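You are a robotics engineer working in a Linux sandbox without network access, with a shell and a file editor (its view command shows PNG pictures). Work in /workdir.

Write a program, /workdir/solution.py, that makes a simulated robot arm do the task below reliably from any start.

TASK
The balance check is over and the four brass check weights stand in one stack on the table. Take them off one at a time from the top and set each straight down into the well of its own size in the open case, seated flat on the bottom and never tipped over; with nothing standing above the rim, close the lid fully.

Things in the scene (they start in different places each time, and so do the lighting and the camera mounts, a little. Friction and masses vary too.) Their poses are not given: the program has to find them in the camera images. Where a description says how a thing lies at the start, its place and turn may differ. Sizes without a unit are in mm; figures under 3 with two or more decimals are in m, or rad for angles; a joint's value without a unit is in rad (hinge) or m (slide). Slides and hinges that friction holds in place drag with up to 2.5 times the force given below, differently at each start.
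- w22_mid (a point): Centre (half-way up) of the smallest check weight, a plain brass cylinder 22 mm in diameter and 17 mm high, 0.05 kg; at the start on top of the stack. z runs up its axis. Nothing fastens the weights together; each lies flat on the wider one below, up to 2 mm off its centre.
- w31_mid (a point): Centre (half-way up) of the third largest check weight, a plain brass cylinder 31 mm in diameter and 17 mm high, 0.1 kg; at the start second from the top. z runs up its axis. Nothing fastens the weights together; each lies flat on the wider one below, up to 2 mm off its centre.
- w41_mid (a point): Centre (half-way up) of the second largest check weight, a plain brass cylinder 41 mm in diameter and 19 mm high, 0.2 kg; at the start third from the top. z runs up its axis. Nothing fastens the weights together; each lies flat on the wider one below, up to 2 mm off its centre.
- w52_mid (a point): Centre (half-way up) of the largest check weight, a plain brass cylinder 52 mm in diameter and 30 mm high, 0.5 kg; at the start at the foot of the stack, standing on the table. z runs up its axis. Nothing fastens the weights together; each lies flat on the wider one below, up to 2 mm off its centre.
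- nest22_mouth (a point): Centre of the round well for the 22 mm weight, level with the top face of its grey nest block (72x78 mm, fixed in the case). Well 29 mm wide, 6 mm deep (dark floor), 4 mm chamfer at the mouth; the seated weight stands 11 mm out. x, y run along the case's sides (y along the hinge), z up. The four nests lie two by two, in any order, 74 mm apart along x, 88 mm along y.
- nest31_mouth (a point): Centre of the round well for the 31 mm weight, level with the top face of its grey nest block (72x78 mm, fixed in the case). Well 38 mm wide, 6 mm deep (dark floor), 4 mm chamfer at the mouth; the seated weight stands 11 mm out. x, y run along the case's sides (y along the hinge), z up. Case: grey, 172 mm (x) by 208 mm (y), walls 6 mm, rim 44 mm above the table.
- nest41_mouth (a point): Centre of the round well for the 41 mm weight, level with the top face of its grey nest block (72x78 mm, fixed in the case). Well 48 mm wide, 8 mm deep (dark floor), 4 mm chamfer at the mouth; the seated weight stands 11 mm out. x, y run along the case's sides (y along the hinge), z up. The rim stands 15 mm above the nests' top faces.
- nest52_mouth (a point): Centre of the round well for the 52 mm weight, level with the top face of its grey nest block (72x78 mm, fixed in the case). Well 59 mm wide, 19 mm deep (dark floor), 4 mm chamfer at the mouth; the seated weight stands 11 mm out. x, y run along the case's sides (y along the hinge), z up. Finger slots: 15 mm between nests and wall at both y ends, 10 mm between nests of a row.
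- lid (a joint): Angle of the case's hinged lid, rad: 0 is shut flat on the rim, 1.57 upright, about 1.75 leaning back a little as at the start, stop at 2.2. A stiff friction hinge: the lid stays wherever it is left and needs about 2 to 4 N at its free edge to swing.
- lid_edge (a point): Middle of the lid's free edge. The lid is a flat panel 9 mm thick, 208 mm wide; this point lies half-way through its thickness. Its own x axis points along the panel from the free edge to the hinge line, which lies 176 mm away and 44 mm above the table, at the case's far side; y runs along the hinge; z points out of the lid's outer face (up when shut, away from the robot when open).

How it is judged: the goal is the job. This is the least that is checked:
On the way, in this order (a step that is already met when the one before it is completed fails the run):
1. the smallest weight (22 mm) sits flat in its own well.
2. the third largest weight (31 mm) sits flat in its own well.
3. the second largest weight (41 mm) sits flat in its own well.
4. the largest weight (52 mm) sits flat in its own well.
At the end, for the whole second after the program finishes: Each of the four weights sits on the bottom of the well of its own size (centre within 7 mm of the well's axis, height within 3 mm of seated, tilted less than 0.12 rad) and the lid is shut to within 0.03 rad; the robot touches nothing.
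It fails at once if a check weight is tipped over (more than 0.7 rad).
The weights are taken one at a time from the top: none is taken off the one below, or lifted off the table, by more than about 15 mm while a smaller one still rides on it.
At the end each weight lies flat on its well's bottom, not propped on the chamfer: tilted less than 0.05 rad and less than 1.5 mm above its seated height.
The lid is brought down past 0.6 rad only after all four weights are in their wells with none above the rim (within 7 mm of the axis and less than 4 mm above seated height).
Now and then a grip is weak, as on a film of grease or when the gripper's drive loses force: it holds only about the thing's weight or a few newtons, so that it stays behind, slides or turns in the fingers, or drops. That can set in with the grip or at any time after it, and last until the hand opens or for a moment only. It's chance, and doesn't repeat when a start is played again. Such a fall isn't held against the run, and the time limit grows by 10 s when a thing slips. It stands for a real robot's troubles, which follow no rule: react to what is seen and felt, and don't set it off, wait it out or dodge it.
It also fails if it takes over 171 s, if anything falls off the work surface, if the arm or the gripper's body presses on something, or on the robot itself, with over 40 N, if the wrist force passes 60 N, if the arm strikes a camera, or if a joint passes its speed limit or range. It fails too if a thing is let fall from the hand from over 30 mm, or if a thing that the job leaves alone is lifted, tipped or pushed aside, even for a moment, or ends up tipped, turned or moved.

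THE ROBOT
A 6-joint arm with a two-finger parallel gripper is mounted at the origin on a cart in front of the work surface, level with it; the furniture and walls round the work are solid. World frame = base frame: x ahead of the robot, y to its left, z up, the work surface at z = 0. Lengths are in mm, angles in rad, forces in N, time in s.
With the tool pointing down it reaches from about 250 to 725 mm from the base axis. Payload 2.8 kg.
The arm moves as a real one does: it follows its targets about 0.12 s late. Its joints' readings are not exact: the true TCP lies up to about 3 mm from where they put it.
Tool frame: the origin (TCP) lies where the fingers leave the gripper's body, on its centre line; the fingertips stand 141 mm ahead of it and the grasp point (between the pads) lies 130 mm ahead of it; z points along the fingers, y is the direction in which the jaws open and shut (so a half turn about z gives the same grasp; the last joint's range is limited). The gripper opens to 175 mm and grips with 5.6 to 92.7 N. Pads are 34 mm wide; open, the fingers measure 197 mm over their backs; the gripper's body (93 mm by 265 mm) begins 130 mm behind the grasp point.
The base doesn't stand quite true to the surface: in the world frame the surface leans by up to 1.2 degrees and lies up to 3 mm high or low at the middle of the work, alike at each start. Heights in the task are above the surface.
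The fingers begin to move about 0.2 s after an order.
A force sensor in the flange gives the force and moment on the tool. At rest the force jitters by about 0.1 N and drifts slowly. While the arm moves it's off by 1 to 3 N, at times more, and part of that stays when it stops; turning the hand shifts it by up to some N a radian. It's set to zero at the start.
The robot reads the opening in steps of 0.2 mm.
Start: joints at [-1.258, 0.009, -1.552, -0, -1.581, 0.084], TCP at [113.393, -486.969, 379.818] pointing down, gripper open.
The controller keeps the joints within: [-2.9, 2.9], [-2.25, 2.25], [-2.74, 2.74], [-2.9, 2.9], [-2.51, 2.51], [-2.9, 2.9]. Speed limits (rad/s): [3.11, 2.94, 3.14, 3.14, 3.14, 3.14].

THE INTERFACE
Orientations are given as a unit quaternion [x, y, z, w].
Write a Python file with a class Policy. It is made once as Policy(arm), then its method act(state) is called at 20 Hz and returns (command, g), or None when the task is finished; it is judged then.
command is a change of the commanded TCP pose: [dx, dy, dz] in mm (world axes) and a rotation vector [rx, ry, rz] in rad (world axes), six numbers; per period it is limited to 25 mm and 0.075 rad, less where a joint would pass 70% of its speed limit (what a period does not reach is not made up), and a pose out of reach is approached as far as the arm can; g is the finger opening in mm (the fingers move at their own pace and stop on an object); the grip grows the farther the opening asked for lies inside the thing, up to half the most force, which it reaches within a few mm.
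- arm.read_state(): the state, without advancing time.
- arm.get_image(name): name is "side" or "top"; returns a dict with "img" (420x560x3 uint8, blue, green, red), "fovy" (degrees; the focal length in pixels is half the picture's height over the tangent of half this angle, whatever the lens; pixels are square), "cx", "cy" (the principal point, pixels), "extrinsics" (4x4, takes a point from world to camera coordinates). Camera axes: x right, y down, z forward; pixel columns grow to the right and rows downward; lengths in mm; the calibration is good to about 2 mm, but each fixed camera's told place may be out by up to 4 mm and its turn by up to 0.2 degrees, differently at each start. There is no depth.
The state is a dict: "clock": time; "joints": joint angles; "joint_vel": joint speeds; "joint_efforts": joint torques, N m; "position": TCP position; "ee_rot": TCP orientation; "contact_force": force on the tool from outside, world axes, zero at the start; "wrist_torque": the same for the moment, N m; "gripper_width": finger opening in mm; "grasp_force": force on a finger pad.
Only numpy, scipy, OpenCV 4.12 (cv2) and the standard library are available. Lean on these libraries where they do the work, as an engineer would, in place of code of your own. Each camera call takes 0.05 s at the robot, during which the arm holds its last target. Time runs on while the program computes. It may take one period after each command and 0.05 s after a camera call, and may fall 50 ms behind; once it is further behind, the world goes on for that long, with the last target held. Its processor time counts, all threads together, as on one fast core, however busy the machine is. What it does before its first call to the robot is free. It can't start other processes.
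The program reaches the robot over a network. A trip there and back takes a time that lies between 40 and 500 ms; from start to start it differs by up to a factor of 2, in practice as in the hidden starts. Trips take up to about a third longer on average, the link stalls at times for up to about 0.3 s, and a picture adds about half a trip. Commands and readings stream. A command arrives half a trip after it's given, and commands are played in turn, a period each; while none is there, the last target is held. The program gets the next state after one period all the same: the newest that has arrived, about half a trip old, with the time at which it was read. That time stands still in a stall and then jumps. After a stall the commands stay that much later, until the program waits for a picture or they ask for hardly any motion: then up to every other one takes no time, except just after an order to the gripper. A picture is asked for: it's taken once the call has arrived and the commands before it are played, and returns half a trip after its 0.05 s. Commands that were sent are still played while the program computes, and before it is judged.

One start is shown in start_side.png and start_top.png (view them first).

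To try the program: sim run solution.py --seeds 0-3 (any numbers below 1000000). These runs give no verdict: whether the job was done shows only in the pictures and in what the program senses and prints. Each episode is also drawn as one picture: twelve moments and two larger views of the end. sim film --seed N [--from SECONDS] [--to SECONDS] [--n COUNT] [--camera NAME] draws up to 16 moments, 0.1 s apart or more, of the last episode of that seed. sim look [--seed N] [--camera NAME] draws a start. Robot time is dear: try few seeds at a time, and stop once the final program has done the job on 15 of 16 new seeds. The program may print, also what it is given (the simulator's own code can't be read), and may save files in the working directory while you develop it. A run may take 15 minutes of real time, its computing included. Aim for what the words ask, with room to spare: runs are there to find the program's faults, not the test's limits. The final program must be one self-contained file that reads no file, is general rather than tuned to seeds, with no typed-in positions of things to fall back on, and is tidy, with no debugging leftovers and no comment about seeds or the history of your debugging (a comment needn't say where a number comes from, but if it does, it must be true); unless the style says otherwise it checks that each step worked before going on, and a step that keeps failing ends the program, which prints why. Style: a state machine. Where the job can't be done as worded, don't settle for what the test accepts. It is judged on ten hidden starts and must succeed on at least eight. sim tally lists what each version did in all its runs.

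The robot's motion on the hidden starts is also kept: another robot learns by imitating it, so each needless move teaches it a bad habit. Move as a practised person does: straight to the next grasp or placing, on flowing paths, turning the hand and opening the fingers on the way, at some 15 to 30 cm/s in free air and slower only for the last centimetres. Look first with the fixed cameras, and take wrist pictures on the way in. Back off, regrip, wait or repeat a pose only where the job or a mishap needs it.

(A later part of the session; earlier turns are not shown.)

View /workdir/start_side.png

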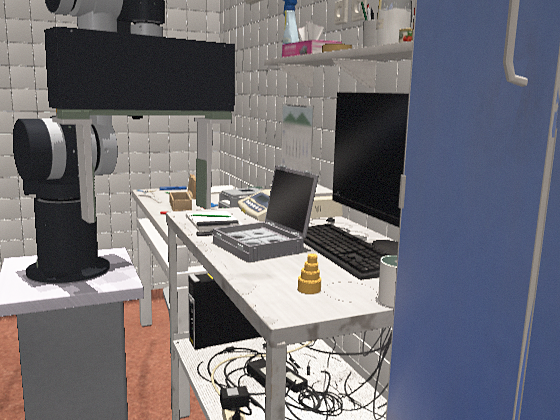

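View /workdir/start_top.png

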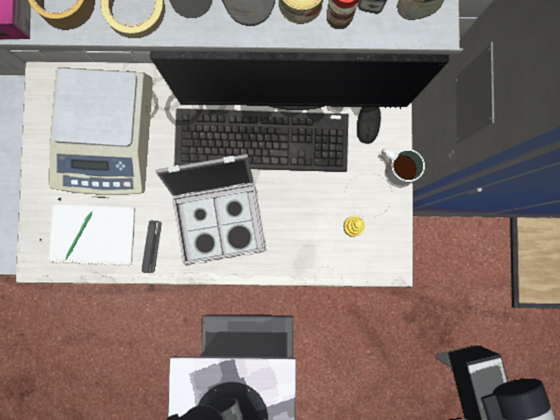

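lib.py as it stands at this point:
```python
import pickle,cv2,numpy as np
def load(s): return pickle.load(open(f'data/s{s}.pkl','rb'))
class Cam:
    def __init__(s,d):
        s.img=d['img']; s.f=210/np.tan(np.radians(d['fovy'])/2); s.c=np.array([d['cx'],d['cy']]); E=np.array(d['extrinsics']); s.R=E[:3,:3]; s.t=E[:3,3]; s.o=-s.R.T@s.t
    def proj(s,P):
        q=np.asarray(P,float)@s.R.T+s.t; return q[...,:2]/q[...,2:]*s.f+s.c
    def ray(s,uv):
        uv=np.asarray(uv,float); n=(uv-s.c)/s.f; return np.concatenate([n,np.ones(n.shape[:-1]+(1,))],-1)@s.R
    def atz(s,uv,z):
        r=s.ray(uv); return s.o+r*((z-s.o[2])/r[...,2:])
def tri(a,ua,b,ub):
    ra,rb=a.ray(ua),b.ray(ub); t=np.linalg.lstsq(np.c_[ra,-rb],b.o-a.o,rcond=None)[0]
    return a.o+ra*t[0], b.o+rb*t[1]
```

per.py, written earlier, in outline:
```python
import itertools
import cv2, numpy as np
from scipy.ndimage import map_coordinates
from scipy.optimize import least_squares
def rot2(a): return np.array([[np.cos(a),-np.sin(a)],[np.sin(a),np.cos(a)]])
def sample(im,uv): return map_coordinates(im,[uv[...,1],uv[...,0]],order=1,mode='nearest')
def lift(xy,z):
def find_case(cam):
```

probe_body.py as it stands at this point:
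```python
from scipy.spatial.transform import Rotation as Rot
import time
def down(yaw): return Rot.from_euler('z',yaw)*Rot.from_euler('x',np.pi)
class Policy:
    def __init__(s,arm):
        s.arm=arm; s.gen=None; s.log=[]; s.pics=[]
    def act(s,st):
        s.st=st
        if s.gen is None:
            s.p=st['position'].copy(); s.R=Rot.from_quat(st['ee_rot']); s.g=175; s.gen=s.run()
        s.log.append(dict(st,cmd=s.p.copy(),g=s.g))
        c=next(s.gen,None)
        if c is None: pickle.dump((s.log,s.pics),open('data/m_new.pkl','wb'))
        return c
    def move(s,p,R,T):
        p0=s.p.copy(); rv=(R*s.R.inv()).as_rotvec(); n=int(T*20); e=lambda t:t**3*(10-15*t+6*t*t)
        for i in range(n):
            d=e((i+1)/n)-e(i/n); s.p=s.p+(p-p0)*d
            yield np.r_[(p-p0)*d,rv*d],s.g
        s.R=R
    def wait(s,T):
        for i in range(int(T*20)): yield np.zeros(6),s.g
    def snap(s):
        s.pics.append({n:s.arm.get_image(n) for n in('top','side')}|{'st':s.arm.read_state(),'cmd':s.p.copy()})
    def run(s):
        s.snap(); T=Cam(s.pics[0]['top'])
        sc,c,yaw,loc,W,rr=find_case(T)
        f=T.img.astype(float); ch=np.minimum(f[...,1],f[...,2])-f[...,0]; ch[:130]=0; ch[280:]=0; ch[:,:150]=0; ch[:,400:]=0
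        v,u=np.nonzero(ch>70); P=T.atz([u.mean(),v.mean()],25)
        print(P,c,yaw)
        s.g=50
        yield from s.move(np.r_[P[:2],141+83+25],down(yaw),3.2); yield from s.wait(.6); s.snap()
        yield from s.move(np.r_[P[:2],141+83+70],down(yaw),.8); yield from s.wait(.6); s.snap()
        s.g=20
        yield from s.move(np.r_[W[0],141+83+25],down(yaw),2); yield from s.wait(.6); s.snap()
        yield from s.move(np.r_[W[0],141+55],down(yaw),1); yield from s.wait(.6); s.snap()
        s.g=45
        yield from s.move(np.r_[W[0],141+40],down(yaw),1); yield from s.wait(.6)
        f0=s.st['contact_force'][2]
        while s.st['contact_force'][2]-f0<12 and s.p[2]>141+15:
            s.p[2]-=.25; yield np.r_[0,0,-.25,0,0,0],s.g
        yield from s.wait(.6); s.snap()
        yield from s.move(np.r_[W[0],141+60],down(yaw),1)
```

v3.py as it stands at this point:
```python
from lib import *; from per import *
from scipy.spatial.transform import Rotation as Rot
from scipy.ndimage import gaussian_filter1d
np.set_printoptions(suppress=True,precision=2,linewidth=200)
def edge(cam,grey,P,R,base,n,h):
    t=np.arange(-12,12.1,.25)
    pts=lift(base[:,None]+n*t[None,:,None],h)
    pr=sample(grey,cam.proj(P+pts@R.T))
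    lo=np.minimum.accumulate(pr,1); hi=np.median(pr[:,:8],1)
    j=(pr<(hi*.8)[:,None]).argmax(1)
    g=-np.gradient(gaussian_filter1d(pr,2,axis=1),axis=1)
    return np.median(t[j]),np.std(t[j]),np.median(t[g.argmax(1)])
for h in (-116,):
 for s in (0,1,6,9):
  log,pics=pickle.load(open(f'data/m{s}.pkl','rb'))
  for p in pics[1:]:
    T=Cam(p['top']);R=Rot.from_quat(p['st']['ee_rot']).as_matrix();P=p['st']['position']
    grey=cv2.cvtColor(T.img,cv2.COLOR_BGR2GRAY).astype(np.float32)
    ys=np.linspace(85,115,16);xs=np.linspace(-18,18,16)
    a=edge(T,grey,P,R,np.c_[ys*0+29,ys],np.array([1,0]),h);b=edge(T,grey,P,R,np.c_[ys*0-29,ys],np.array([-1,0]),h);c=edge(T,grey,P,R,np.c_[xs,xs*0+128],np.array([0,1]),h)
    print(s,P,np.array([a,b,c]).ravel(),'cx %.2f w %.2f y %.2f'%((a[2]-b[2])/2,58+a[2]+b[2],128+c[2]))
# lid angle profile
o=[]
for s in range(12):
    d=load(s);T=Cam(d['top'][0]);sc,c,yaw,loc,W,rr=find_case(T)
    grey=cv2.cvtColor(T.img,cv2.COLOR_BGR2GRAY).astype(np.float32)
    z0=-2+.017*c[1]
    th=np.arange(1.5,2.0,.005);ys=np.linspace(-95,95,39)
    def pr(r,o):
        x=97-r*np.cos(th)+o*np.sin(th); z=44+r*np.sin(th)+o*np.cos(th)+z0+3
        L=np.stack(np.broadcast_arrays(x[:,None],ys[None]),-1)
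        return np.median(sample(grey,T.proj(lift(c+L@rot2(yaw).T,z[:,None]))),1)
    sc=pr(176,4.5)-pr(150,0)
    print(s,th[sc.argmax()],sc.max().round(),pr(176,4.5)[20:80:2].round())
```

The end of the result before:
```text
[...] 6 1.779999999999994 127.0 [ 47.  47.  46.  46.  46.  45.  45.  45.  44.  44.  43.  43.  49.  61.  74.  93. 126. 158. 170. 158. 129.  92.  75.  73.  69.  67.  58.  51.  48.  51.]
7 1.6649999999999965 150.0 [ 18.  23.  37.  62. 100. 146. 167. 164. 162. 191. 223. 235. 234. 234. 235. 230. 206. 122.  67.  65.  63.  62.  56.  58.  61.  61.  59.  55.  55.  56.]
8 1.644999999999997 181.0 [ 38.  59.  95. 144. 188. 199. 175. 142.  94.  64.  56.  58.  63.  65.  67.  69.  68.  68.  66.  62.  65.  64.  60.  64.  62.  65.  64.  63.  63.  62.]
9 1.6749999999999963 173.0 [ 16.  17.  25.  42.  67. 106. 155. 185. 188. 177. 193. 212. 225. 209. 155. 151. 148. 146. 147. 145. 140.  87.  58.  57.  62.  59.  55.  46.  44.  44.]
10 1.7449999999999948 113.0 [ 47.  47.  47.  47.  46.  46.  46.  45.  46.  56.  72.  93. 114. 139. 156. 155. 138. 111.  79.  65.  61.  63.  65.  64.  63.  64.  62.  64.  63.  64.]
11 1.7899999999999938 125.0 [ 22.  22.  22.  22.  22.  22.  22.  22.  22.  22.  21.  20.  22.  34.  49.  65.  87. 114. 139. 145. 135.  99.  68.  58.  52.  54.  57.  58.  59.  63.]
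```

```bash
cd /workdir; cat > v4.py <<'E'
from lib import *; from per import *
o=[];o2=[]
for s in range(12):
    d=load(s);T=Cam(d['top'][0]);S=Cam(d['side'][0])
    f=T.img.astype(float); ch=np.minimum(f[...,1],f[...,2])-f[...,0]; ch[:130]=0; ch[280:]=0; ch[:,:150]=0; ch[:,400:]=0
    v,u=np.nonzero(ch>70); u,v=int(u.mean()),int(v.mean());P=T.atz([u,v],25)
    o.append(cv2.resize(T.img[v-15:v+15,u-15:u+15],None,fx=10,fy=10,interpolation=cv2.INTER_CUBIC))
    u,v=S.proj(P+[0,0,20]).astype(int)
    im=S.img[v-25:v+25,u-19:u+19]; f=im.astype(float); ch=np.clip((np.minimum(f[...,1],f[...,2])-f[...,0])*2,0,255).astype(np.uint8)
    o2.append(cv2.resize(np.vstack([im,cv2.merge([ch]*3)]),(300,560),interpolation=cv2.INTER_NEAREST))
cv2.imwrite('pics/z.png',np.vstack([np.hstack(o[:6]),np.hstack(o2[:6]),np.hstack(o[6:]),np.hstack(o2[6:])]))
E
python3 v4.py
```

View /workdir/pics/z.png

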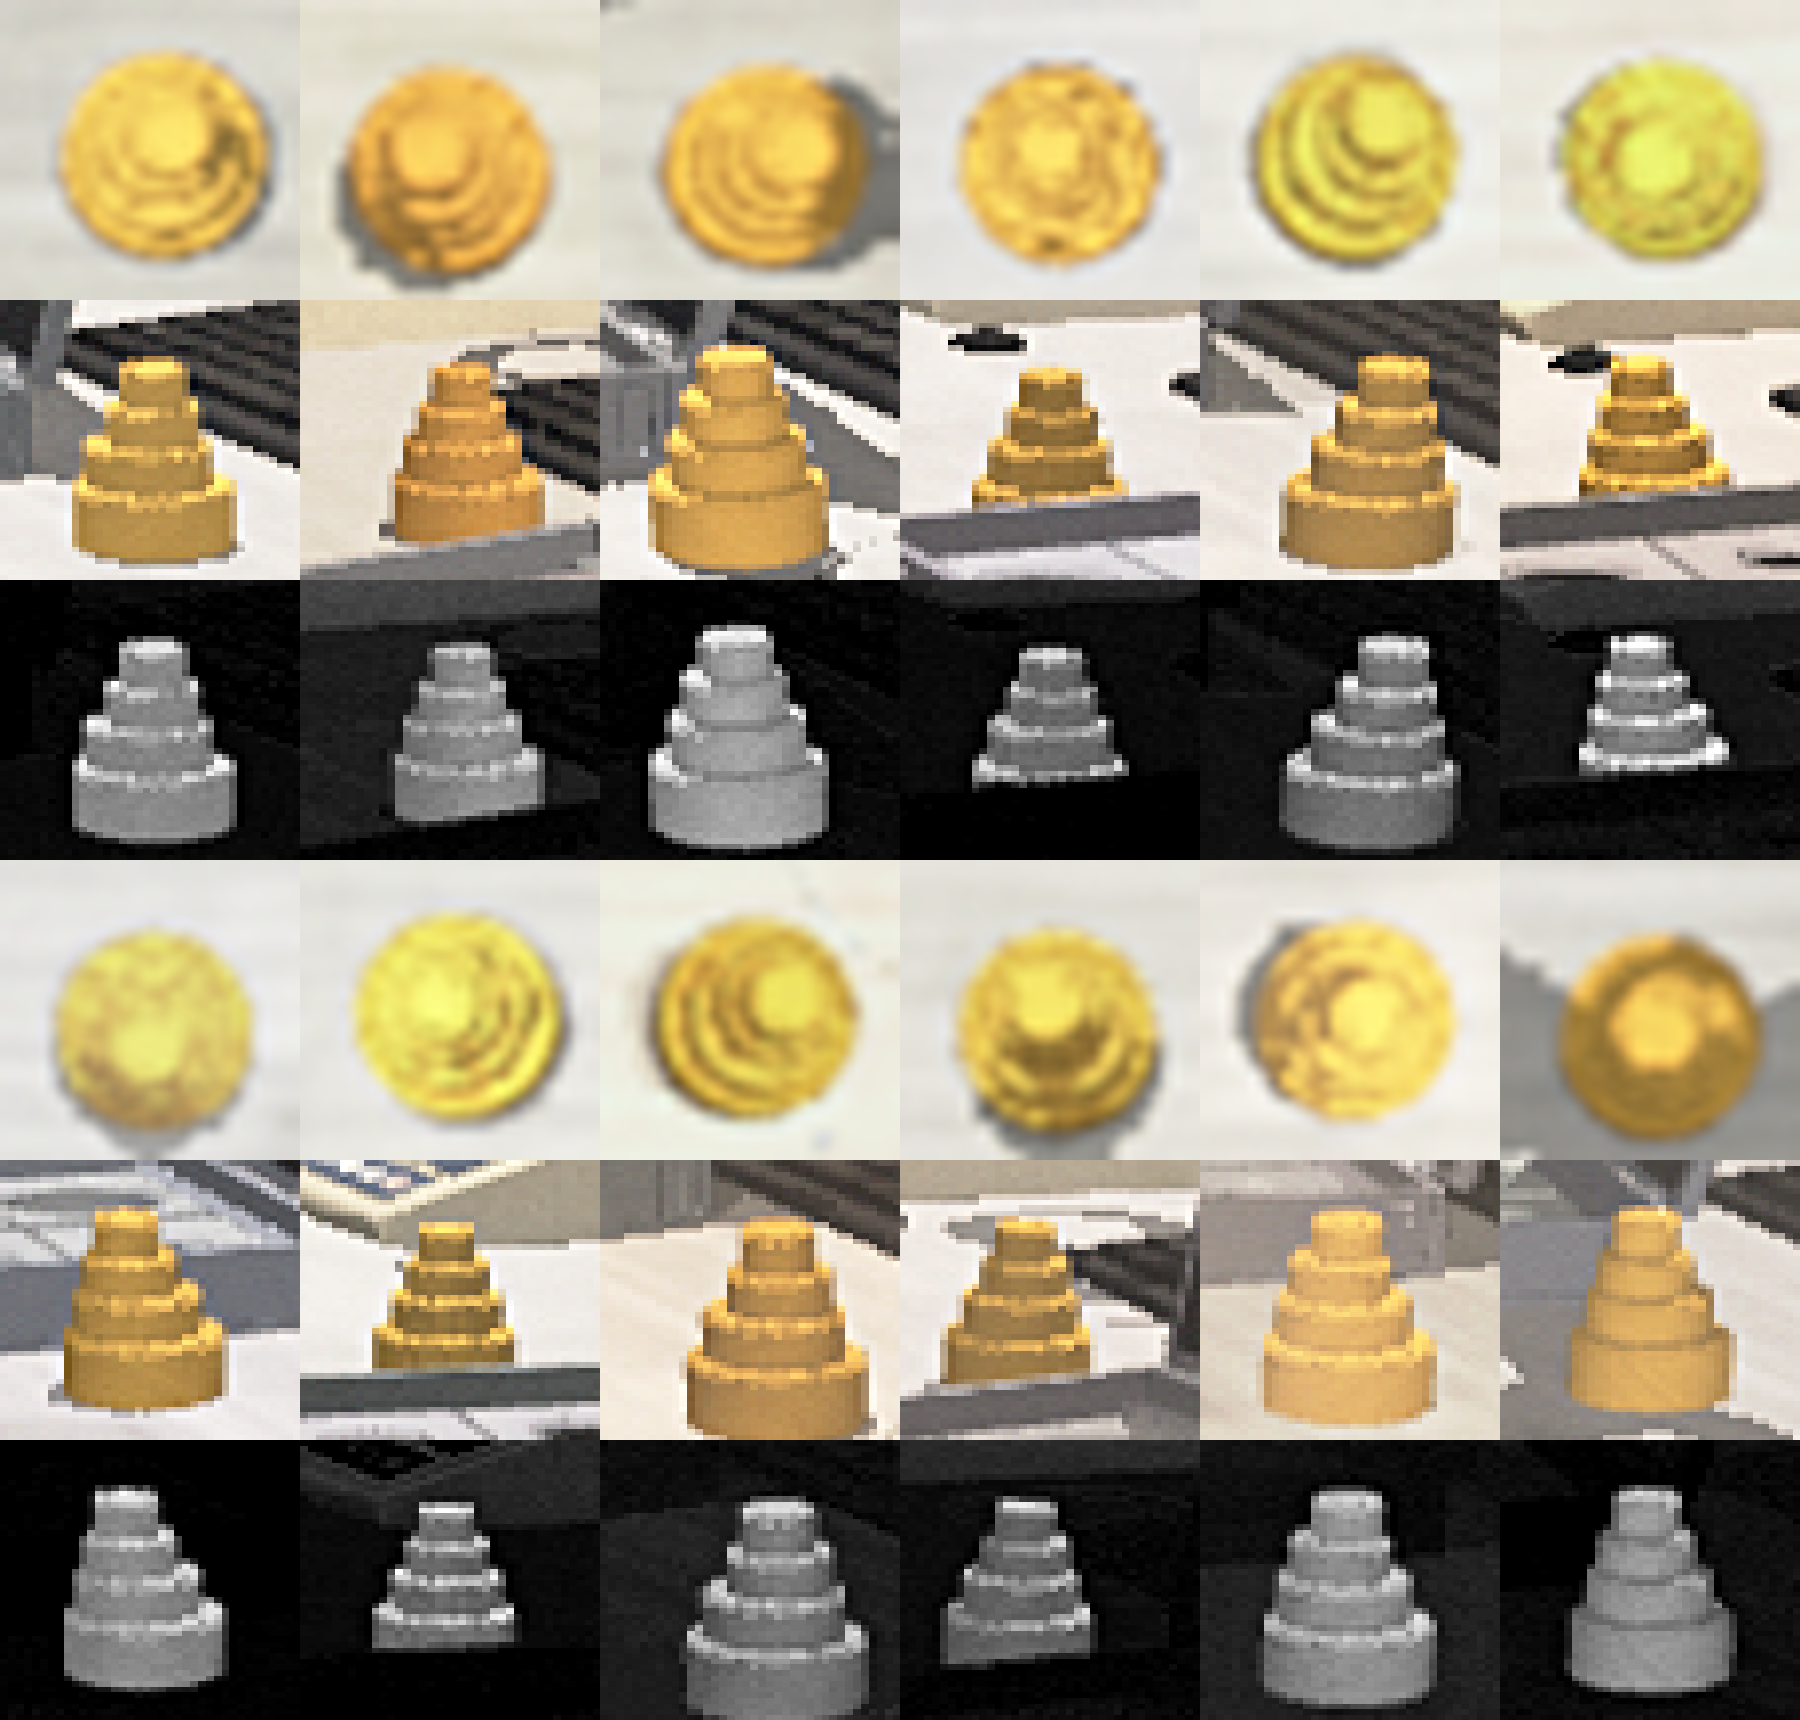

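```bash
cd /workdir; python3 - <<'E'
s=open('probe_body.py').read()
s=s[:s.index('    def run(s):')]+'''    def run(s):
        s.g=50
        yield from s.move(np.r_[470,-130,300],down(-.6),3); yield from s.wait(.6); s.snap()
        for y in (0,.6,1.2,1.8,2.4):
            yield from s.move(np.r_[470,-130,300],down(y),1); yield from s.wait(.6); s.snap()
'''
open('probe3.py','w').write(open('lib.py').read()+open('per.py').read()+s)
E
sim run probe3.py --seeds 6; mv data/m_new.pkl data/r6.pkl
cat > v5.py <<'E'
exec(open('v3.py').read().split('for h in')[0])
log,pics=pickle.load(open(f'data/r6.pkl','rb'));h=-116
A=[];B=[]
for p in pics:
  for sg in (1,-1):
    T=Cam(p['top']);R=Rot.from_quat(p['st']['ee_rot']).as_matrix();P=p['st']['position']
    grey=cv2.cvtColor(T.img,cv2.COLOR_BGR2GRAY).astype(np.float32)
    ys=np.linspace(90,115,16)*sg;xs=np.linspace(-18,18,16)
    a=edge(T,grey,P,R,np.c_[ys*0+29,ys],np.array([1,0]),h);b=edge(T,grey,P,R,np.c_[ys*0-29,ys],np.array([-1,0]),h);c=edge(T,grey,P,R,np.c_[xs,xs*0+sg*125],np.array([0,sg]),h)
    print(sg,p['st']['joints'][5].round(2),np.array([a,b,c]).ravel(),'cx %.2f w %.2f y %.2f'%((a[2]-b[2])/2,58+a[2]+b[2],125+c[2]))
    if max(a[1],b[1],c[1])<.7 and abs(a[2]+b[2])<2.5:
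        A.append([*R[:2,0],1,0,0]);B.append((a[2]-b[2])/2);A.append([*R[:2,1],0,sg>0,sg<0]);B.append(sg*(125+c[2]))
x=np.linalg.lstsq(np.array(A,float),B,rcond=None)[0];print(x,np.array(A)@x-B)
cv2.imwrite('pics/z.png',np.vstack([np.hstack([p['top']['img'][100:330,150:420] for p in pics]),np.hstack([p['side']['img'][50:280,150:420] for p in pics])]))
E
python3 v5.py
```

View /workdir/pics/z.png

```text
seed 6: ran (14.72 s)
  peaks (forces smoothed over 0.04 s; joint_speed as a share of its limit): {'wrist_N': 3.42, 'joint_speed': 0.34}
seed 6 drawn, picture: /workdir/pics/film_19_6.png
1 run
1 0.42 [ 2.    0.27  1.38 -3.5   0.16 -3.    1.    0.25  1.25] cx 2.19 w 56.38 y 126.25
-1 0.42 [ -1.     0.92  -0.25 -12.     8.21   6.12  -5.62   5.78  -0.5 ] cx -3.19 w 63.88 y 124.50
1 -0.18 [ 3.    0.18  2.5  -4.    0.08 -3.5   1.5   0.18  1.75] cx 3.00 w 57.00 y 126.75
-1 -0.18 [-12.     6.     8.38  -0.62   1.27  -0.25 -12.     0.   -11.25] cx 4.31 w 66.12 y 113.75
1 -0.79 [ 2.5   0.29  2.   -3.75  0.15 -3.25  3.    0.28  3.25] cx 2.62 w 56.75 y 128.25
-1 -0.79 [ -4.88   7.05  -1.12 -12.     2.38   3.25 -12.     5.6    7.38] cx -2.19 w 60.12 y 132.38
1 -1.39 [ 1.75  0.21  2.5  -3.5   0.17 -3.    3.88  0.27  4.25] cx 2.75 w 57.50 y 129.25
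-1 -1.39 [-12.     4.99  -2.12  -0.5    0.16   0.   -12.     6.13   1.  ] cx -1.06 w 55.88 y 126.00
1 -1.99 [ 0.5   0.21  1.38 -2.25  0.19 -1.88  4.    0.24  4.5 ] cx 1.62 w 57.50 y 129.50
-1 -1.99 [-2.25  0.26 -2.12  0.75  0.17  0.12  0.25  0.16  0.75] cx -1.12 w 56.00 y 125.75
1 -2.58 [-12.     7.95   4.25  -1.25   0.25  -0.5    4.     3.71   4.25] cx 2.38 w 61.75 y 129.25
-1 -2.58 [-3.12  0.26 -2.88  1.88  0.45  1.25  0.75  0.2   1.  ] cx -2.06 w 56.38 y 126.00
[   2.5     0.41    0.43  127.27 -128.13] [ 0.07 -0.72 -0.07  0.12  0.1   0.1  -1.04  0.21 -1.37  0.3   1.38  0.14  0.92 -0.14]
```

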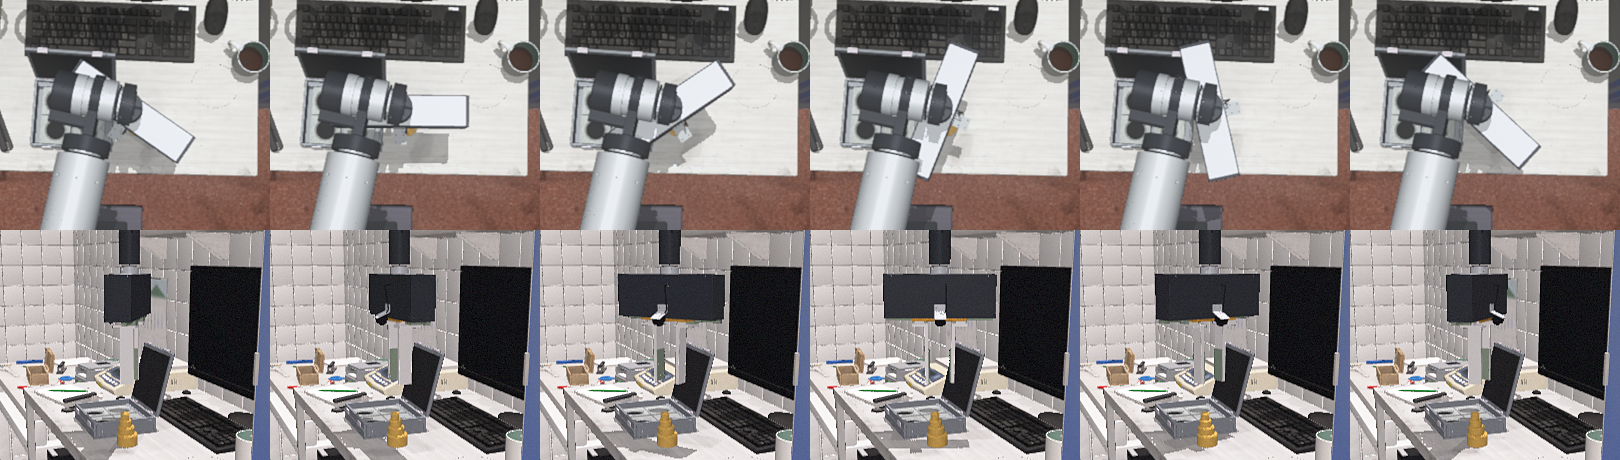

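```bash
cd /workdir; cat > solution.py <<'E'
"""Put four stacked check weights into their wells, then shut the case.

Lengths are in mm and angles in rad. Everything is worked out in the surface
frame (z = 0 on the table top). A hand pose is the point between the
fingertips and a yaw; at yaw 0 the jaws open along y.
"""
import itertools
from collections import Counter, deque
from enum import Enum, auto

import cv2
import numpy as np
from scipy.ndimage import gaussian_filter1d, map_coordinates
from scipy.optimize import least_squares
from scipy.spatial.transform import Rotation

# Installation: how the base stands to the surface, as the arm's readings have it.
SURFACE_TURN = Rotation.from_rotvec([0.0171, -0.009, 0.0])
SURFACE_ORIGIN = np.array([0.0, 0.0, 1.0])
READING_Z_ERROR = 3.5            # the arm reads this much higher than the cameras
SEARCH_X, SEARCH_Y = (300, 720), (-470, 470)

# Weights, smallest first.
DIAMETER = np.array([22.0, 31.0, 41.0, 52.0])
HEIGHT = np.array([17.0, 17.0, 19.0, 30.0])
RADIUS = DIAMETER / 2
STACK_Z = np.array([HEIGHT[i + 1:].sum() for i in range(4)])

# Case; its frame has the origin amid the four wells and x towards the hinge.
WELL_PLAY, CHAMFER = 3.5, 4.0
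NEST_Z, RIM_Z, SEATED_TOP = 29.0, 44.0, 40.0
FLOOR_Z = SEATED_TOP - HEIGHT
WELL_SLOTS = np.array([[37.0, 44], [37, -44], [-37, 44], [-37, -44]])
CASE_FRONT, CASE_BACK, CASE_HALF_WIDTH, WALL = -79.0, 93.0, 104.0, 6.0
HINGE_X, LID_LENGTH, LID_THICKNESS = 97.0, 176.0, 9.0

# Hand.
FINGER_LENGTH, PAD_HALF_WIDTH, FINGER_THICKNESS = 141.0, 17.0, 11.0
PLATE_Z, PLATE_HALF_WIDTH, PLATE_HALF_LENGTH = 257.0, 28.6, 127.5   # white top of the body
GRIP_DEPTH = 9.0                 # fingertips below the weight's top
SQUEEZE = 3.0                    # opening asked for, inside the weight
LID_PUSH_RADIUS = 150.0

# Motion.
PERIOD = 0.05
FREE_SPEED, LID_SPEED, ENTRY_SPEED, CREEP_SPEED = 270.0, 150.0, 25.0, 5.0
ACCELERATION, YAW_RATE = 700.0, 1.1
TOUCH_FORCE, CRASH_FORCE = 3.5, 25.0
MAX_TRIES = 5

UP = np.array([0.0, 0.0, 1.0])


class Failure(Exception):
    """The job cannot go on; the message says why."""


def turn(yaw):
    return np.array([[np.cos(yaw), -np.sin(yaw)], [np.sin(yaw), np.cos(yaw)]])


def at_height(xy, z):
    xy = np.asarray(xy, float)[..., :2]
    return np.concatenate([xy, np.broadcast_to(z, xy.shape[:-1])[..., None]], -1)


def circle(count):
    angle = np.linspace(0, 2 * np.pi, count, endpoint=False)
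    return np.c_[np.cos(angle), np.sin(angle)]


def grid(first, second):
    return np.stack(np.meshgrid(first, second, indexing="ij"), -1)


def gap(a, b):
    """Distance between two points, seen from above."""
    return np.hypot(a[0] - b[0], a[1] - b[1])


# ---------------------------------------------------------------- perception

class View:
    """One camera picture, addressed by points of the surface frame."""

    def __init__(self, shot, shift=np.zeros(2)):
        image = shot["img"].astype(np.float32)
        self.grey = cv2.cvtColor(image, cv2.COLOR_BGR2GRAY)
        self.brass = np.minimum(image[..., 1], image[..., 2]) - image[..., 0]
        self.focal = image.shape[0] / 2 / np.tan(np.radians(shot["fovy"]) / 2)
        self.centre = np.array([shot["cx"], shot["cy"]])
        extrinsics = np.asarray(shot["extrinsics"])
        eye = -extrinsics[:3, :3].T @ extrinsics[:3, 3] + READING_Z_ERROR * UP
        self.eye = SURFACE_TURN.inv().apply(eye - SURFACE_ORIGIN) + at_height(shift, 0.0)
        self.rotation = extrinsics[:3, :3] @ SURFACE_TURN.as_matrix()

    def sample(self, layer, points):
        ray = (points - self.eye) @ self.rotation.T
        pixel = ray[..., :2] / ray[..., 2:] * self.focal + self.centre
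        return map_coordinates(layer, [pixel[..., 1], pixel[..., 0]], order=1, mode="nearest")

    def slide(self, point, z):
        """The point at height z that covers the same pixel."""
        return self.eye + (point - self.eye) * (z - self.eye[2]) / (point[2] - self.eye[2])


class Case:
    """Pose of the case, the order of its wells and the angle of its lid."""

    def __init__(self, centre, yaw, slots):
        self.centre, self.yaw, self.slots = centre, yaw, slots
        self.lid_angle = None

    def world(self, local):
        local = np.asarray(local, float)
        return at_height(self.centre + local[..., :2] @ turn(self.yaw).T, local[..., 2])

    def local(self, point):
        return (point[:2] - self.centre) @ turn(self.yaw)

    def well(self, index, z):
        return self.world([*self.slots[index], z])

    def lid_point(self, angle, radius, y, outward):
        x = HINGE_X - radius * np.cos(angle) + outward * np.sin(angle)
        z = RIM_Z + radius * np.sin(angle) + outward * np.cos(angle)
        return self.world(np.stack(np.broadcast_arrays(x, y, z), -1))

    def lid_points(self):
        radius, y = grid(np.linspace(0, LID_LENGTH, 12),
                         np.linspace(-CASE_HALF_WIDTH, CASE_HALF_WIDTH, 15)).reshape(-1, 2).T
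        return np.vstack([self.lid_point(self.lid_angle, radius, y, outward)
                          for outward in (0, LID_THICKNESS)])

    def rim_points(self):
        outlines = []
        for inset in (0, WALL):
            xs = np.linspace(CASE_FRONT + inset, CASE_BACK - inset, 18)
            ys = np.linspace(-1, 1, 21) * (CASE_HALF_WIDTH - inset)
            outlines += [grid(xs, ys[[0, -1]]).reshape(-1, 2), grid(xs[[0, -1]], ys).reshape(-1, 2)]
        return self.world(at_height(np.vstack(outlines), RIM_Z))


def fit_disc(view, layer, centre, radius, level):
    """Refine a disc that is low in `layer`; return its centre and each ray's misfit."""
    rays, steps = circle(48), np.arange(-7, 7.1, 0.25)
    centre = centre.copy()
    for _ in range(3):
        points = at_height(centre[:2] + rays[:, None] * (radius + steps)[:, None], centre[2])
        profile = view.sample(layer, points)
        inside, outside = profile[:, :8].mean(1), profile[:, -6:].mean(1)
        contrast = outside - inside
        seen = contrast > 0.35 * contrast.max()
        if seen.sum() < 12:
            return centre, np.full(len(rays), np.inf)
        edge = steps[(profile > (inside + level * contrast)[:, None]).argmax(1)]
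        fit = least_squares(lambda q: (rays @ q[:2] + q[2] - edge)[seen], np.zeros(3),
                            loss="cauchy", f_scale=0.6)
        centre[:2] += fit.x[:2]
    return centre, np.abs(fit.fun)


def find_case(view):
    """Match the two-by-two pattern of dark wells; None if it is not there."""
    cell, border, z = 3.0, 20, NEST_Z - CHAMFER
    places = grid(np.arange(*SEARCH_X, cell), np.arange(*SEARCH_Y, cell))
    plan = np.log(view.sample(view.grey, at_height(places, z)) + 20)
    spread = np.hypot(*np.mgrid[-13:14, -13:14]) * cell
    responses = []
    for r in RADIUS + WELL_PLAY:
        ring, disc = (spread > r + 2.5) & (spread < r + 7), spread < r - 1.5
        edge = disc & (spread > r - 7)
        kernel = ring / ring.sum() - (disc / disc.sum() + edge / edge.sum()) / 2
        responses.append(cv2.filter2D(plan, -1, kernel))
    inner = (slice(border, -border),) * 2
    best, match = 1.5, None
    for yaw in np.arange(-0.6, 0.61, 0.04):
        offsets = np.rint(WELL_SLOTS @ turn(yaw).T / cell).astype(int)
        moved = [[np.roll(r, -offset, (0, 1))[inner] for offset in offsets] for r in responses]
        for order in itertools.permutations(range(4)):
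            score = sum(moved[well][slot] for well, slot in enumerate(order))
            if score.max() > best:
                best = score.max()
                match = Case(places[inner].reshape(-1, 2)[score.argmax()], yaw,
                             WELL_SLOTS[list(order)])
    if match is None:
        return None
    wells = np.array([fit_disc(view, view.grey, match.well(i, z), RADIUS[i] + WELL_PLAY, 0.3)[0][:2]
                      for i in range(4)])
    centre = wells.mean(0)
    product = match.slots.T @ (wells - centre)
    case = Case(centre, np.arctan2(product[0, 1] - product[1, 0], np.trace(product)), match.slots)
    if max(gap(case.well(i, z), wells[i]) for i in range(4)) > 2.5:
        return None
    case.lid_angle = find_lid_angle(view, case)
    return None if case.lid_angle is None else case


def find_lid_angle(view, case):
    """The angle at which the lid's dark lining gives way to its light free edge."""
    angles = np.arange(1.5, 2.2, 0.005)
    points = case.lid_point(angles[:, None], LID_LENGTH, np.linspace(-95, 95, 39), 0)
    profile = np.median(view.sample(view.grey, points), axis=1)
    light = profile > profile[:6].mean() + 50
    return angles[light.argmax()] if light.any() else None


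def find_brass(view, index, z, others=()):
    """Centre of the round top of a weight near height z, leaving out the known `others`."""
    cell = 2.0
    places = at_height(grid(np.arange(*SEARCH_X, cell), np.arange(*SEARCH_Y, cell)), z)
    mask = view.sample(view.brass, places) > 55
    for centre, radius in others:
        mask &= np.linalg.norm(places - view.slide(centre, z), axis=-1) > radius + 3
    spread = np.hypot(*np.mgrid[-15:16, -15:16]) * cell
    disc = spread < RADIUS[index]
    cover = cv2.filter2D(mask.astype(np.float32), -1, disc / disc.sum())
    if cover.max() < 0.3:
        return None
    guess = places[cover > cover.max() - 0.02]
    guess = guess[np.linalg.norm(guess - guess[0], axis=1) < RADIUS[index]].mean(0)
    centre, misfit = fit_disc(view, -view.brass, guess, RADIUS[index], 0.5)
    return centre if np.median(misfit) < 1.5 else guess


def find_tiers(view, foot, top):
    """Sideways offsets of the stack's weights from `top` down, None for those not seen."""
    ahead = (foot - view.eye)[:2] / gap(foot, view.eye)
    across = np.array([ahead[1], -ahead[0], 0.0])
    rise = (view.eye[2] - STACK_Z[top] - HEIGHT[top]) / gap(foot, view.eye)
    heights, offsets = np.arange(-20, 110, 0.5), np.arange(-45, 45, 0.25)
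    plane = foot + heights[:, None, None] * UP + offsets[:, None] * across
    mask = view.sample(view.brass, plane) > 52
    width = mask.sum(1) * 0.25
    middle = (mask * offsets).sum(1) / np.maximum(mask.sum(1), 1)
    filled = heights[width > 0.6 * DIAMETER[top]]
    tiers = [None] * 4
    if len(filled):
        error = filled.max() - 0.8 * RADIUS[top] * rise - STACK_Z[top] - HEIGHT[top]
        for i in range(top, 4):
            below = STACK_Z[i] + HEIGHT[i] + error - heights
            rows = (below > -1) & (below < 10) & (np.abs(width - DIAMETER[i]) < 4)
            if rows.sum() >= 4 and abs(error) < 13:
                tiers[i] = middle[rows].mean() * across
    return tiers


def find_hand(view, tip, yaw):
    """How far from its pose the top view shows the hand; None if its plate is hidden."""
    steps = np.arange(-16, 16.1, 0.25)

    def edge(bases, normal):
        local = bases[:, None] + steps[:, None] * np.array(normal)
        points = at_height(tip[:2] + local @ turn(yaw).T, tip[2] + PLATE_Z)
        fall = -gaussian_filter1d(view.sample(view.grey, points), 2, axis=1, order=1)
        peak = (fall > np.roll(fall, 1, 1)) & (fall >= np.roll(fall, -1, 1))
        peak &= fall > np.maximum(0.25 * fall.max(1, keepdims=True), 2.0)
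        found = np.where(peak.any(1), steps[peak.argmax(1)], np.inf)
        agree = np.abs(found - np.median(found[np.isfinite(found)] if peak.any() else 0)) < 1.0
        return found[agree].mean() if agree.mean() > 0.5 else np.nan

    along, ones = np.linspace(-1, 1, 17), np.ones(17)
    for end in (-1, 1):
        ys = end * (PLATE_HALF_LENGTH - 25 + 13 * along)
        front = edge(np.c_[PLATE_HALF_WIDTH * ones, ys], (1, 0))
        rear = edge(np.c_[-PLATE_HALF_WIDTH * ones, ys], (-1, 0))
        tail = edge(np.c_[16 * along, end * PLATE_HALF_LENGTH * ones], (0, end))
        if abs(front + rear) < 3 and np.isfinite(tail):
            return turn(yaw) @ [(front - rear) / 2, end * tail]
    return None


# ------------------------------------------------------------------ planning

def hand_boxes(opening, load=None):
    """Boxes (low corner, high corner) round the hand and a held (radius, hang) load."""
    backs = opening / 2 + FINGER_THICKNESS
    boxes = [[(-PAD_HALF_WIDTH, -backs, 0), (PAD_HALF_WIDTH, backs, FINGER_LENGTH)],
             [(-46.5, -132.5, FINGER_LENGTH), (46.5, 132.5, PLATE_Z)],
             [(-85, -25, FINGER_LENGTH - 12), (0, 25, PLATE_Z)]]
    if load:
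        radius, hang = load
        boxes.append([(-radius, -radius, -hang), (radius, radius, 0)])
    return np.array(boxes, float)


def clearance(poses, boxes, points):
    """Least distance from the boxes, at any of the (x, y, z, yaw) poses, to the points."""
    offset = points - poses[:, None, :3]
    cos, sin = np.cos(poses[:, 3:]), np.sin(poses[:, 3:])
    local = np.stack([cos * offset[..., 0] + sin * offset[..., 1],
                      cos * offset[..., 1] - sin * offset[..., 0], offset[..., 2]], -1)
    return min(np.linalg.norm(local - np.clip(local, low, high), axis=-1).min()
               for low, high in boxes)


def rounded(corners, reach=70.0, straight=(6.0, 12.0)):
    """Dense path through the corners, rounded but straight at both ends."""
    corners = np.array(corners)
    corners = corners[np.r_[True, np.linalg.norm(np.diff(corners, axis=0), axis=1) > 1e-3]]
    legs = np.diff(corners, axis=0)
    length = np.linalg.norm(legs[:, :3], axis=1) + 1e-9
    room = length / 2
    if len(legs) > 1:
        room[[0, -1]] = np.maximum(length[[0, -1]] - straight, 0)
    cuts = legs * (np.minimum(room, reach) / length)[:, None]
    t = np.linspace(0, 1, 40)[:, None]
    bends = [corner - (1 - t) ** 2 * before + t ** 2 * after
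             for corner, before, after in zip(corners[1:-1], cuts[:-1], cuts[1:])]
    path = np.vstack([corners[0], *bends, corners[-1]])
    run = np.r_[0, np.cumsum(np.linalg.norm(np.diff(path[:, :3], axis=0), axis=1) + 1e-6)]
    return resample(path, run, np.linspace(0, run[-1], max(int(run[-1]), 3)))


def resample(rows, old, new):
    return np.column_stack([np.interp(new, old, column) for column in rows.T])


def timed(path, speed, end_speed=0.0):
    """Poses along a dense path, one for each period."""
    moves = np.diff(path, axis=0)
    step = np.linalg.norm(moves[:, :3], axis=1) + 1e-9
    bend = np.linalg.norm(np.diff(moves[:, :3] / step[:, None], axis=0), axis=1) / step[1:]
    limit = np.minimum(np.sqrt(ACCELERATION / (bend + 1e-9)), speed)
    limit = np.minimum(limit, YAW_RATE * step[1:] / (np.abs(moves[1:, 3]) + 1e-9))
    square = np.r_[0, limit, end_speed] ** 2
    gain = 2 * ACCELERATION * np.r_[0, np.cumsum(step)]
    square = np.minimum.accumulate(square - gain) + gain
    square = np.minimum.accumulate((square + gain)[::-1])[::-1] - gain
    pace = np.sqrt(np.maximum(square, 1e-6))
    clock = np.r_[0, np.cumsum(2 * step / (pace[1:] + pace[:-1]))]
    count = int(np.ceil(clock[-1] / PERIOD))
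    return resample(path, clock, np.linspace(0, clock[-1], count + 1)[1:])


# ------------------------------------------------------------- state machine

class State(Enum):
    SURVEY = auto()
    ALIGN = auto()
    REACH = auto()
    GRIP = auto()
    CARRY = auto()
    SEAT = auto()
    RELEASE = auto()
    PROBE = auto()
    SEARCH = auto()
    REACH_LID = auto()
    SHUT_LID = auto()
    WITHDRAW = auto()
    DONE = auto()


class Policy:
    """Each state is a generator that yields commands and returns the next state."""

    def __init__(self, arm):
        self.arm = arm
        self.machine = self.run()
        self.tries = Counter()
        self.forces = deque(maxlen=4)
        self.shift = np.zeros(2)     # top camera's error against the arm
        self.index = 0               # the weight in work
        self.case = None
        self.weights = None          # centres of the weights' undersides
        self.pose = None             # commanded x, y, z, yaw
        self.tilt = None             # commanded tool's lean from the surface normal
        self.opening = None
        self.hang = None             # held weight's underside below the fingertips
        self.seated = False

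    def act(self, state):
        self.width, self.grip = state["gripper_width"], state["grasp_force"]
        self.clock = state["clock"]
        self.force = SURFACE_TURN.inv().apply(state["contact_force"])
        self.forces.append(self.force)
        self.tool = SURFACE_TURN.inv() * Rotation.from_quat(state["ee_rot"])
        self.tip = (SURFACE_TURN.inv().apply(state["position"] - SURFACE_ORIGIN)
                    + self.tool.apply(FINGER_LENGTH * UP))
        return next(self.machine, None)

    def run(self):
        state = State.SURVEY
        try:
            while state is not State.DONE:
                state = yield from getattr(self, state.name.lower())()
        except Failure as failure:
            print(f"Stopped in {state.name}: {failure}")

    def retry(self, why):
        self.tries[why] += 1
        if self.tries[why] >= MAX_TRIES:
            raise Failure(f"{why}, {MAX_TRIES} times")
        print(f"{self.clock:.1f} s: {why}")

    @property
    def name(self):
        return f"the {DIAMETER[self.index]:.0f} mm weight"

    # ---- motion

    def tcp(self):
        tool = Rotation.from_rotvec(self.tilt) * Rotation.from_euler("xz", [np.pi, self.pose[3]])
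        return self.pose[:3] - tool.apply(FINGER_LENGTH * UP), tool

    def adopt_reading(self):
        """Take the pose read at rest as the commanded one."""
        x_axis = self.tool.apply([1.0, 0.0, 0.0])
        yaw = np.arctan2(x_axis[1], x_axis[0])
        self.pose = np.r_[self.tip, yaw]
        self.tilt = (self.tool * Rotation.from_euler("xz", [np.pi, yaw]).inv()).as_rotvec()

    def step(self, pose):
        position, tool = self.tcp()
        self.pose, self.tilt = np.array(pose, float), 0.9 * self.tilt
        new_position, new_tool = self.tcp()
        change = SURFACE_TURN.apply([new_position - position, (new_tool * tool.inv()).as_rotvec()])
        return change.ravel(), float(self.opening)

    def hold(self, until, seconds):
        """Stay put until a condition is met; False if the time ran out."""
        end = self.clock + seconds
        while not until():
            if self.clock > end:
                return False
            yield self.step(self.pose)
        return True

    def settle(self):
        tips = deque(maxlen=3)

        def still():
            if not tips or self.clock > tips[-1][0]:
                tips.append((self.clock, self.tip))
            return (len(tips) == 3 and np.linalg.norm(self.tip - tips[0][1]) < 0.4
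                    and np.linalg.norm(self.tip - self.pose[:3]) < 3)

        yield from self.hold(still, 1.5)

    def follow(self, path, speed=FREE_SPEED, end_speed=0.0, abort=lambda: False):
        """Run along a path; on `abort` brake along it and return False."""
        poses = timed(path, speed, end_speed)
        calm = self.force
        for k, pose in enumerate(poses):
            if np.linalg.norm(self.force - calm) > CRASH_FORCE:
                yield self.step(np.r_[self.tip, self.pose[3]])
                raise Failure("the hand ran into something")
            if abort():
                braking = k - 1 + np.cumsum([0.8, 0.6, 0.4, 0.2])
                for slower in resample(poses, np.arange(len(poses)), braking):
                    yield self.step(slower)
                return False
            yield self.step(pose)
        return True

    def line(self, goal, **options):
        return self.follow(rounded([self.pose, np.r_[goal[:3], self.pose[3]]]), **options)

    def feel_down(self, expected, overrun, force=TOUCH_FORCE, abort=lambda: False):
        """Lower the hand until it touches; return (height, force), or None without a touch."""
        calm = np.mean(self.forces, axis=0)
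        end = self.clock + 8
        while self.tip[2] > expected - overrun and self.clock < end and not abort():
            felt = self.force - calm
            if felt[2] > force:
                height = self.tip[2]
                yield self.step([*self.pose[:2], height - 0.2, self.pose[3]])
                return height, felt
            calm = calm + 0.15 * np.clip(felt, -1, 1)
            # The arm is stiff: its target must not get far ahead of what has been felt.
            brisk = max(self.pose[2] - ENTRY_SPEED * PERIOD, expected + 0.8, self.tip[2] - 6)
            creep = max(self.pose[2] - CREEP_SPEED * PERIOD, self.tip[2] - 1.0)
            yield self.step([*self.pose[:2], min(self.pose[2], brisk, creep), self.pose[3]])
        return None

    def open_fingers(self, opening):
        self.opening = opening
        if not (yield from self.hold(lambda: self.width > opening - 8, 2.5)):
            raise Failure("the fingers do not open")

    # ---- routes

    def low_obstacles(self, *ends):
        """Points on the rim and on the weights, but for those at the route's ends."""
        points = [self.case.rim_points()]
        for i, base in enumerate(self.weights):
            if i != self.index and all(gap(base, end) > 12 for end in ends):
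                points.append(at_height(base[:2] + RADIUS[i] * circle(12), base[2] + HEIGHT[i]))
        return np.vstack(points)

    def route(self, goal, boxes, leave=20.0, arrive=28.0):
        """The shortest up-over-down path to a pose that keeps clear of the case and weights."""
        start, lid = self.pose, self.case.lid_points()
        low = self.low_obstacles(start, goal)
        ends = np.array([start, goal])
        lid_margin = min(12, clearance(ends, boxes, lid) - 1)
        low_margin = min(8, clearance(ends, boxes, low) - 1)
        back = np.r_[-turn(self.case.yaw)[:, 0], 0, 0]
        floor = RIM_Z + 12 - boxes[:, 0, 2].min()
        options = []
        for extra, bow in itertools.product((0, 15, 30, 50, 110, 200), (0, 30, 60, 100, 150)):
            first, last = start.copy(), goal.copy()
            first[2] = max(start[2] + leave, floor + extra)
            last[2] = max(goal[2] + arrive, floor + extra)
            via = [(first + last) / 2 + bow * back] if bow else []
            corners = np.array([start, first, *via, last, goal])
            options.append((np.linalg.norm(np.diff(corners[:, :3], axis=0), axis=1).sum(), corners))
        for _, corners in sorted(options, key=lambda option: option[0]):
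            path = rounded(corners)
            if (clearance(path[::12], boxes, lid) > max(lid_margin, 0)
                    and clearance(path[::6], boxes, low) > max(low_margin, 0)):
                return path
        raise Failure("there is no clear way past the case")

    def grasp_pose(self):
        """Pose and opening for the weight in work, turned from the case's yaw only as needed."""
        base = self.weights[self.index]
        z = base[2] + HEIGHT[self.index] - GRIP_DEPTH
        if self.in_case(base):
            z = max(z, NEST_Z + 2)
        lid, low = self.case.lid_points(), self.low_obstacles(base)
        turns = sorted(np.arange(-1.6, 1.61, 0.1), key=abs)
        for play, lid_margin, low_margin in ((18, 16, 6), (12, 8, 2), (8, 2, 0.5)):
            opening = DIAMETER[self.index] + play
            boxes = hand_boxes(opening)
            for extra in turns:
                pose = np.array([*base[:2], z, self.case.yaw + extra])
                if (clearance(pose[None], boxes, lid) > lid_margin
                        and clearance(pose[None], boxes, low) > low_margin):
                    return pose, opening
        raise Failure(f"{self.name} lies where the fingers cannot get round it")

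    def in_case(self, point):
        x, y = self.case.local(point)
        return CASE_FRONT < x < CASE_BACK and abs(y) < CASE_HALF_WIDTH

    def dropped(self):
        return self.width < DIAMETER[self.index] - SQUEEZE * 0.6

    # ---- states

    def survey(self):
        """Find the case and the stack with the fixed cameras."""
        self.adopt_reading()
        self.opening = self.width
        top, side = View(self.arm.get_image("top")), View(self.arm.get_image("side"))
        self.case = find_case(top)
        foot = find_brass(top, 3, 0.6 * HEIGHT[3])
        if self.case is None or foot is None:
            self.retry("the case or the stack is not to be seen")
            yield self.step(self.pose)
            return State.SURVEY
        self.weights = at_height(np.tile(foot, (4, 1)), STACK_Z)
        self.apply_tiers(find_tiers(side, self.weights[3], 0))
        return State.ALIGN

    def apply_tiers(self, tiers):
        """Place the stack's upper weights relative to the lowest one that was seen."""
        seen = [i for i in range(3, -1, -1) if tiers[i] is not None]
        for lower, upper in zip(seen, seen[1:]):
            self.weights[self.index:upper + 1, :2] = (self.weights[lower]
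                                                      + tiers[upper] - tiers[lower])[:2]

    def align(self):
        """Come above the stack and tie the top camera to the arm by the hand's plate."""
        goal, self.opening = self.grasp_pose()
        goal[2] += GRIP_DEPTH + 15
        if gap(self.pose, goal) > 10:
            yield from self.follow(self.route(goal, hand_boxes(self.opening), leave=0, arrive=25))
        yield from self.settle()
        self.adopt_reading()
        error = find_hand(View(self.arm.get_image("top")), self.pose[:3], self.pose[3])
        if error is None:
            self.retry("the hand is not to be seen from above")
            yield from self.line(self.pose[:3] + 25 * UP)
            return State.ALIGN
        # The part of the error that is a turn of the camera grows from the plate to the table.
        self.shift = -1.12 * error
        self.case.centre += self.shift
        self.weights[:, :2] += self.shift
        return State.REACH

    def reach(self):
        """Bring the open fingers round the weight in work."""
        goal, opening = self.grasp_pose()
        yield from self.open_fingers(opening)
        if gap(self.pose, goal) < 15 and self.pose[2] > goal[2] + GRIP_DEPTH + 5:
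            above = np.r_[goal[:2], goal[2] + GRIP_DEPTH + 3, goal[3]]
            path = rounded([self.pose, above, goal], straight=(0, GRIP_DEPTH))
        else:
            path = self.route(goal, hand_boxes(opening))
        yield from self.follow(path)
        return State.GRIP

    def grip_weight(self):
        pass
E
echo
```

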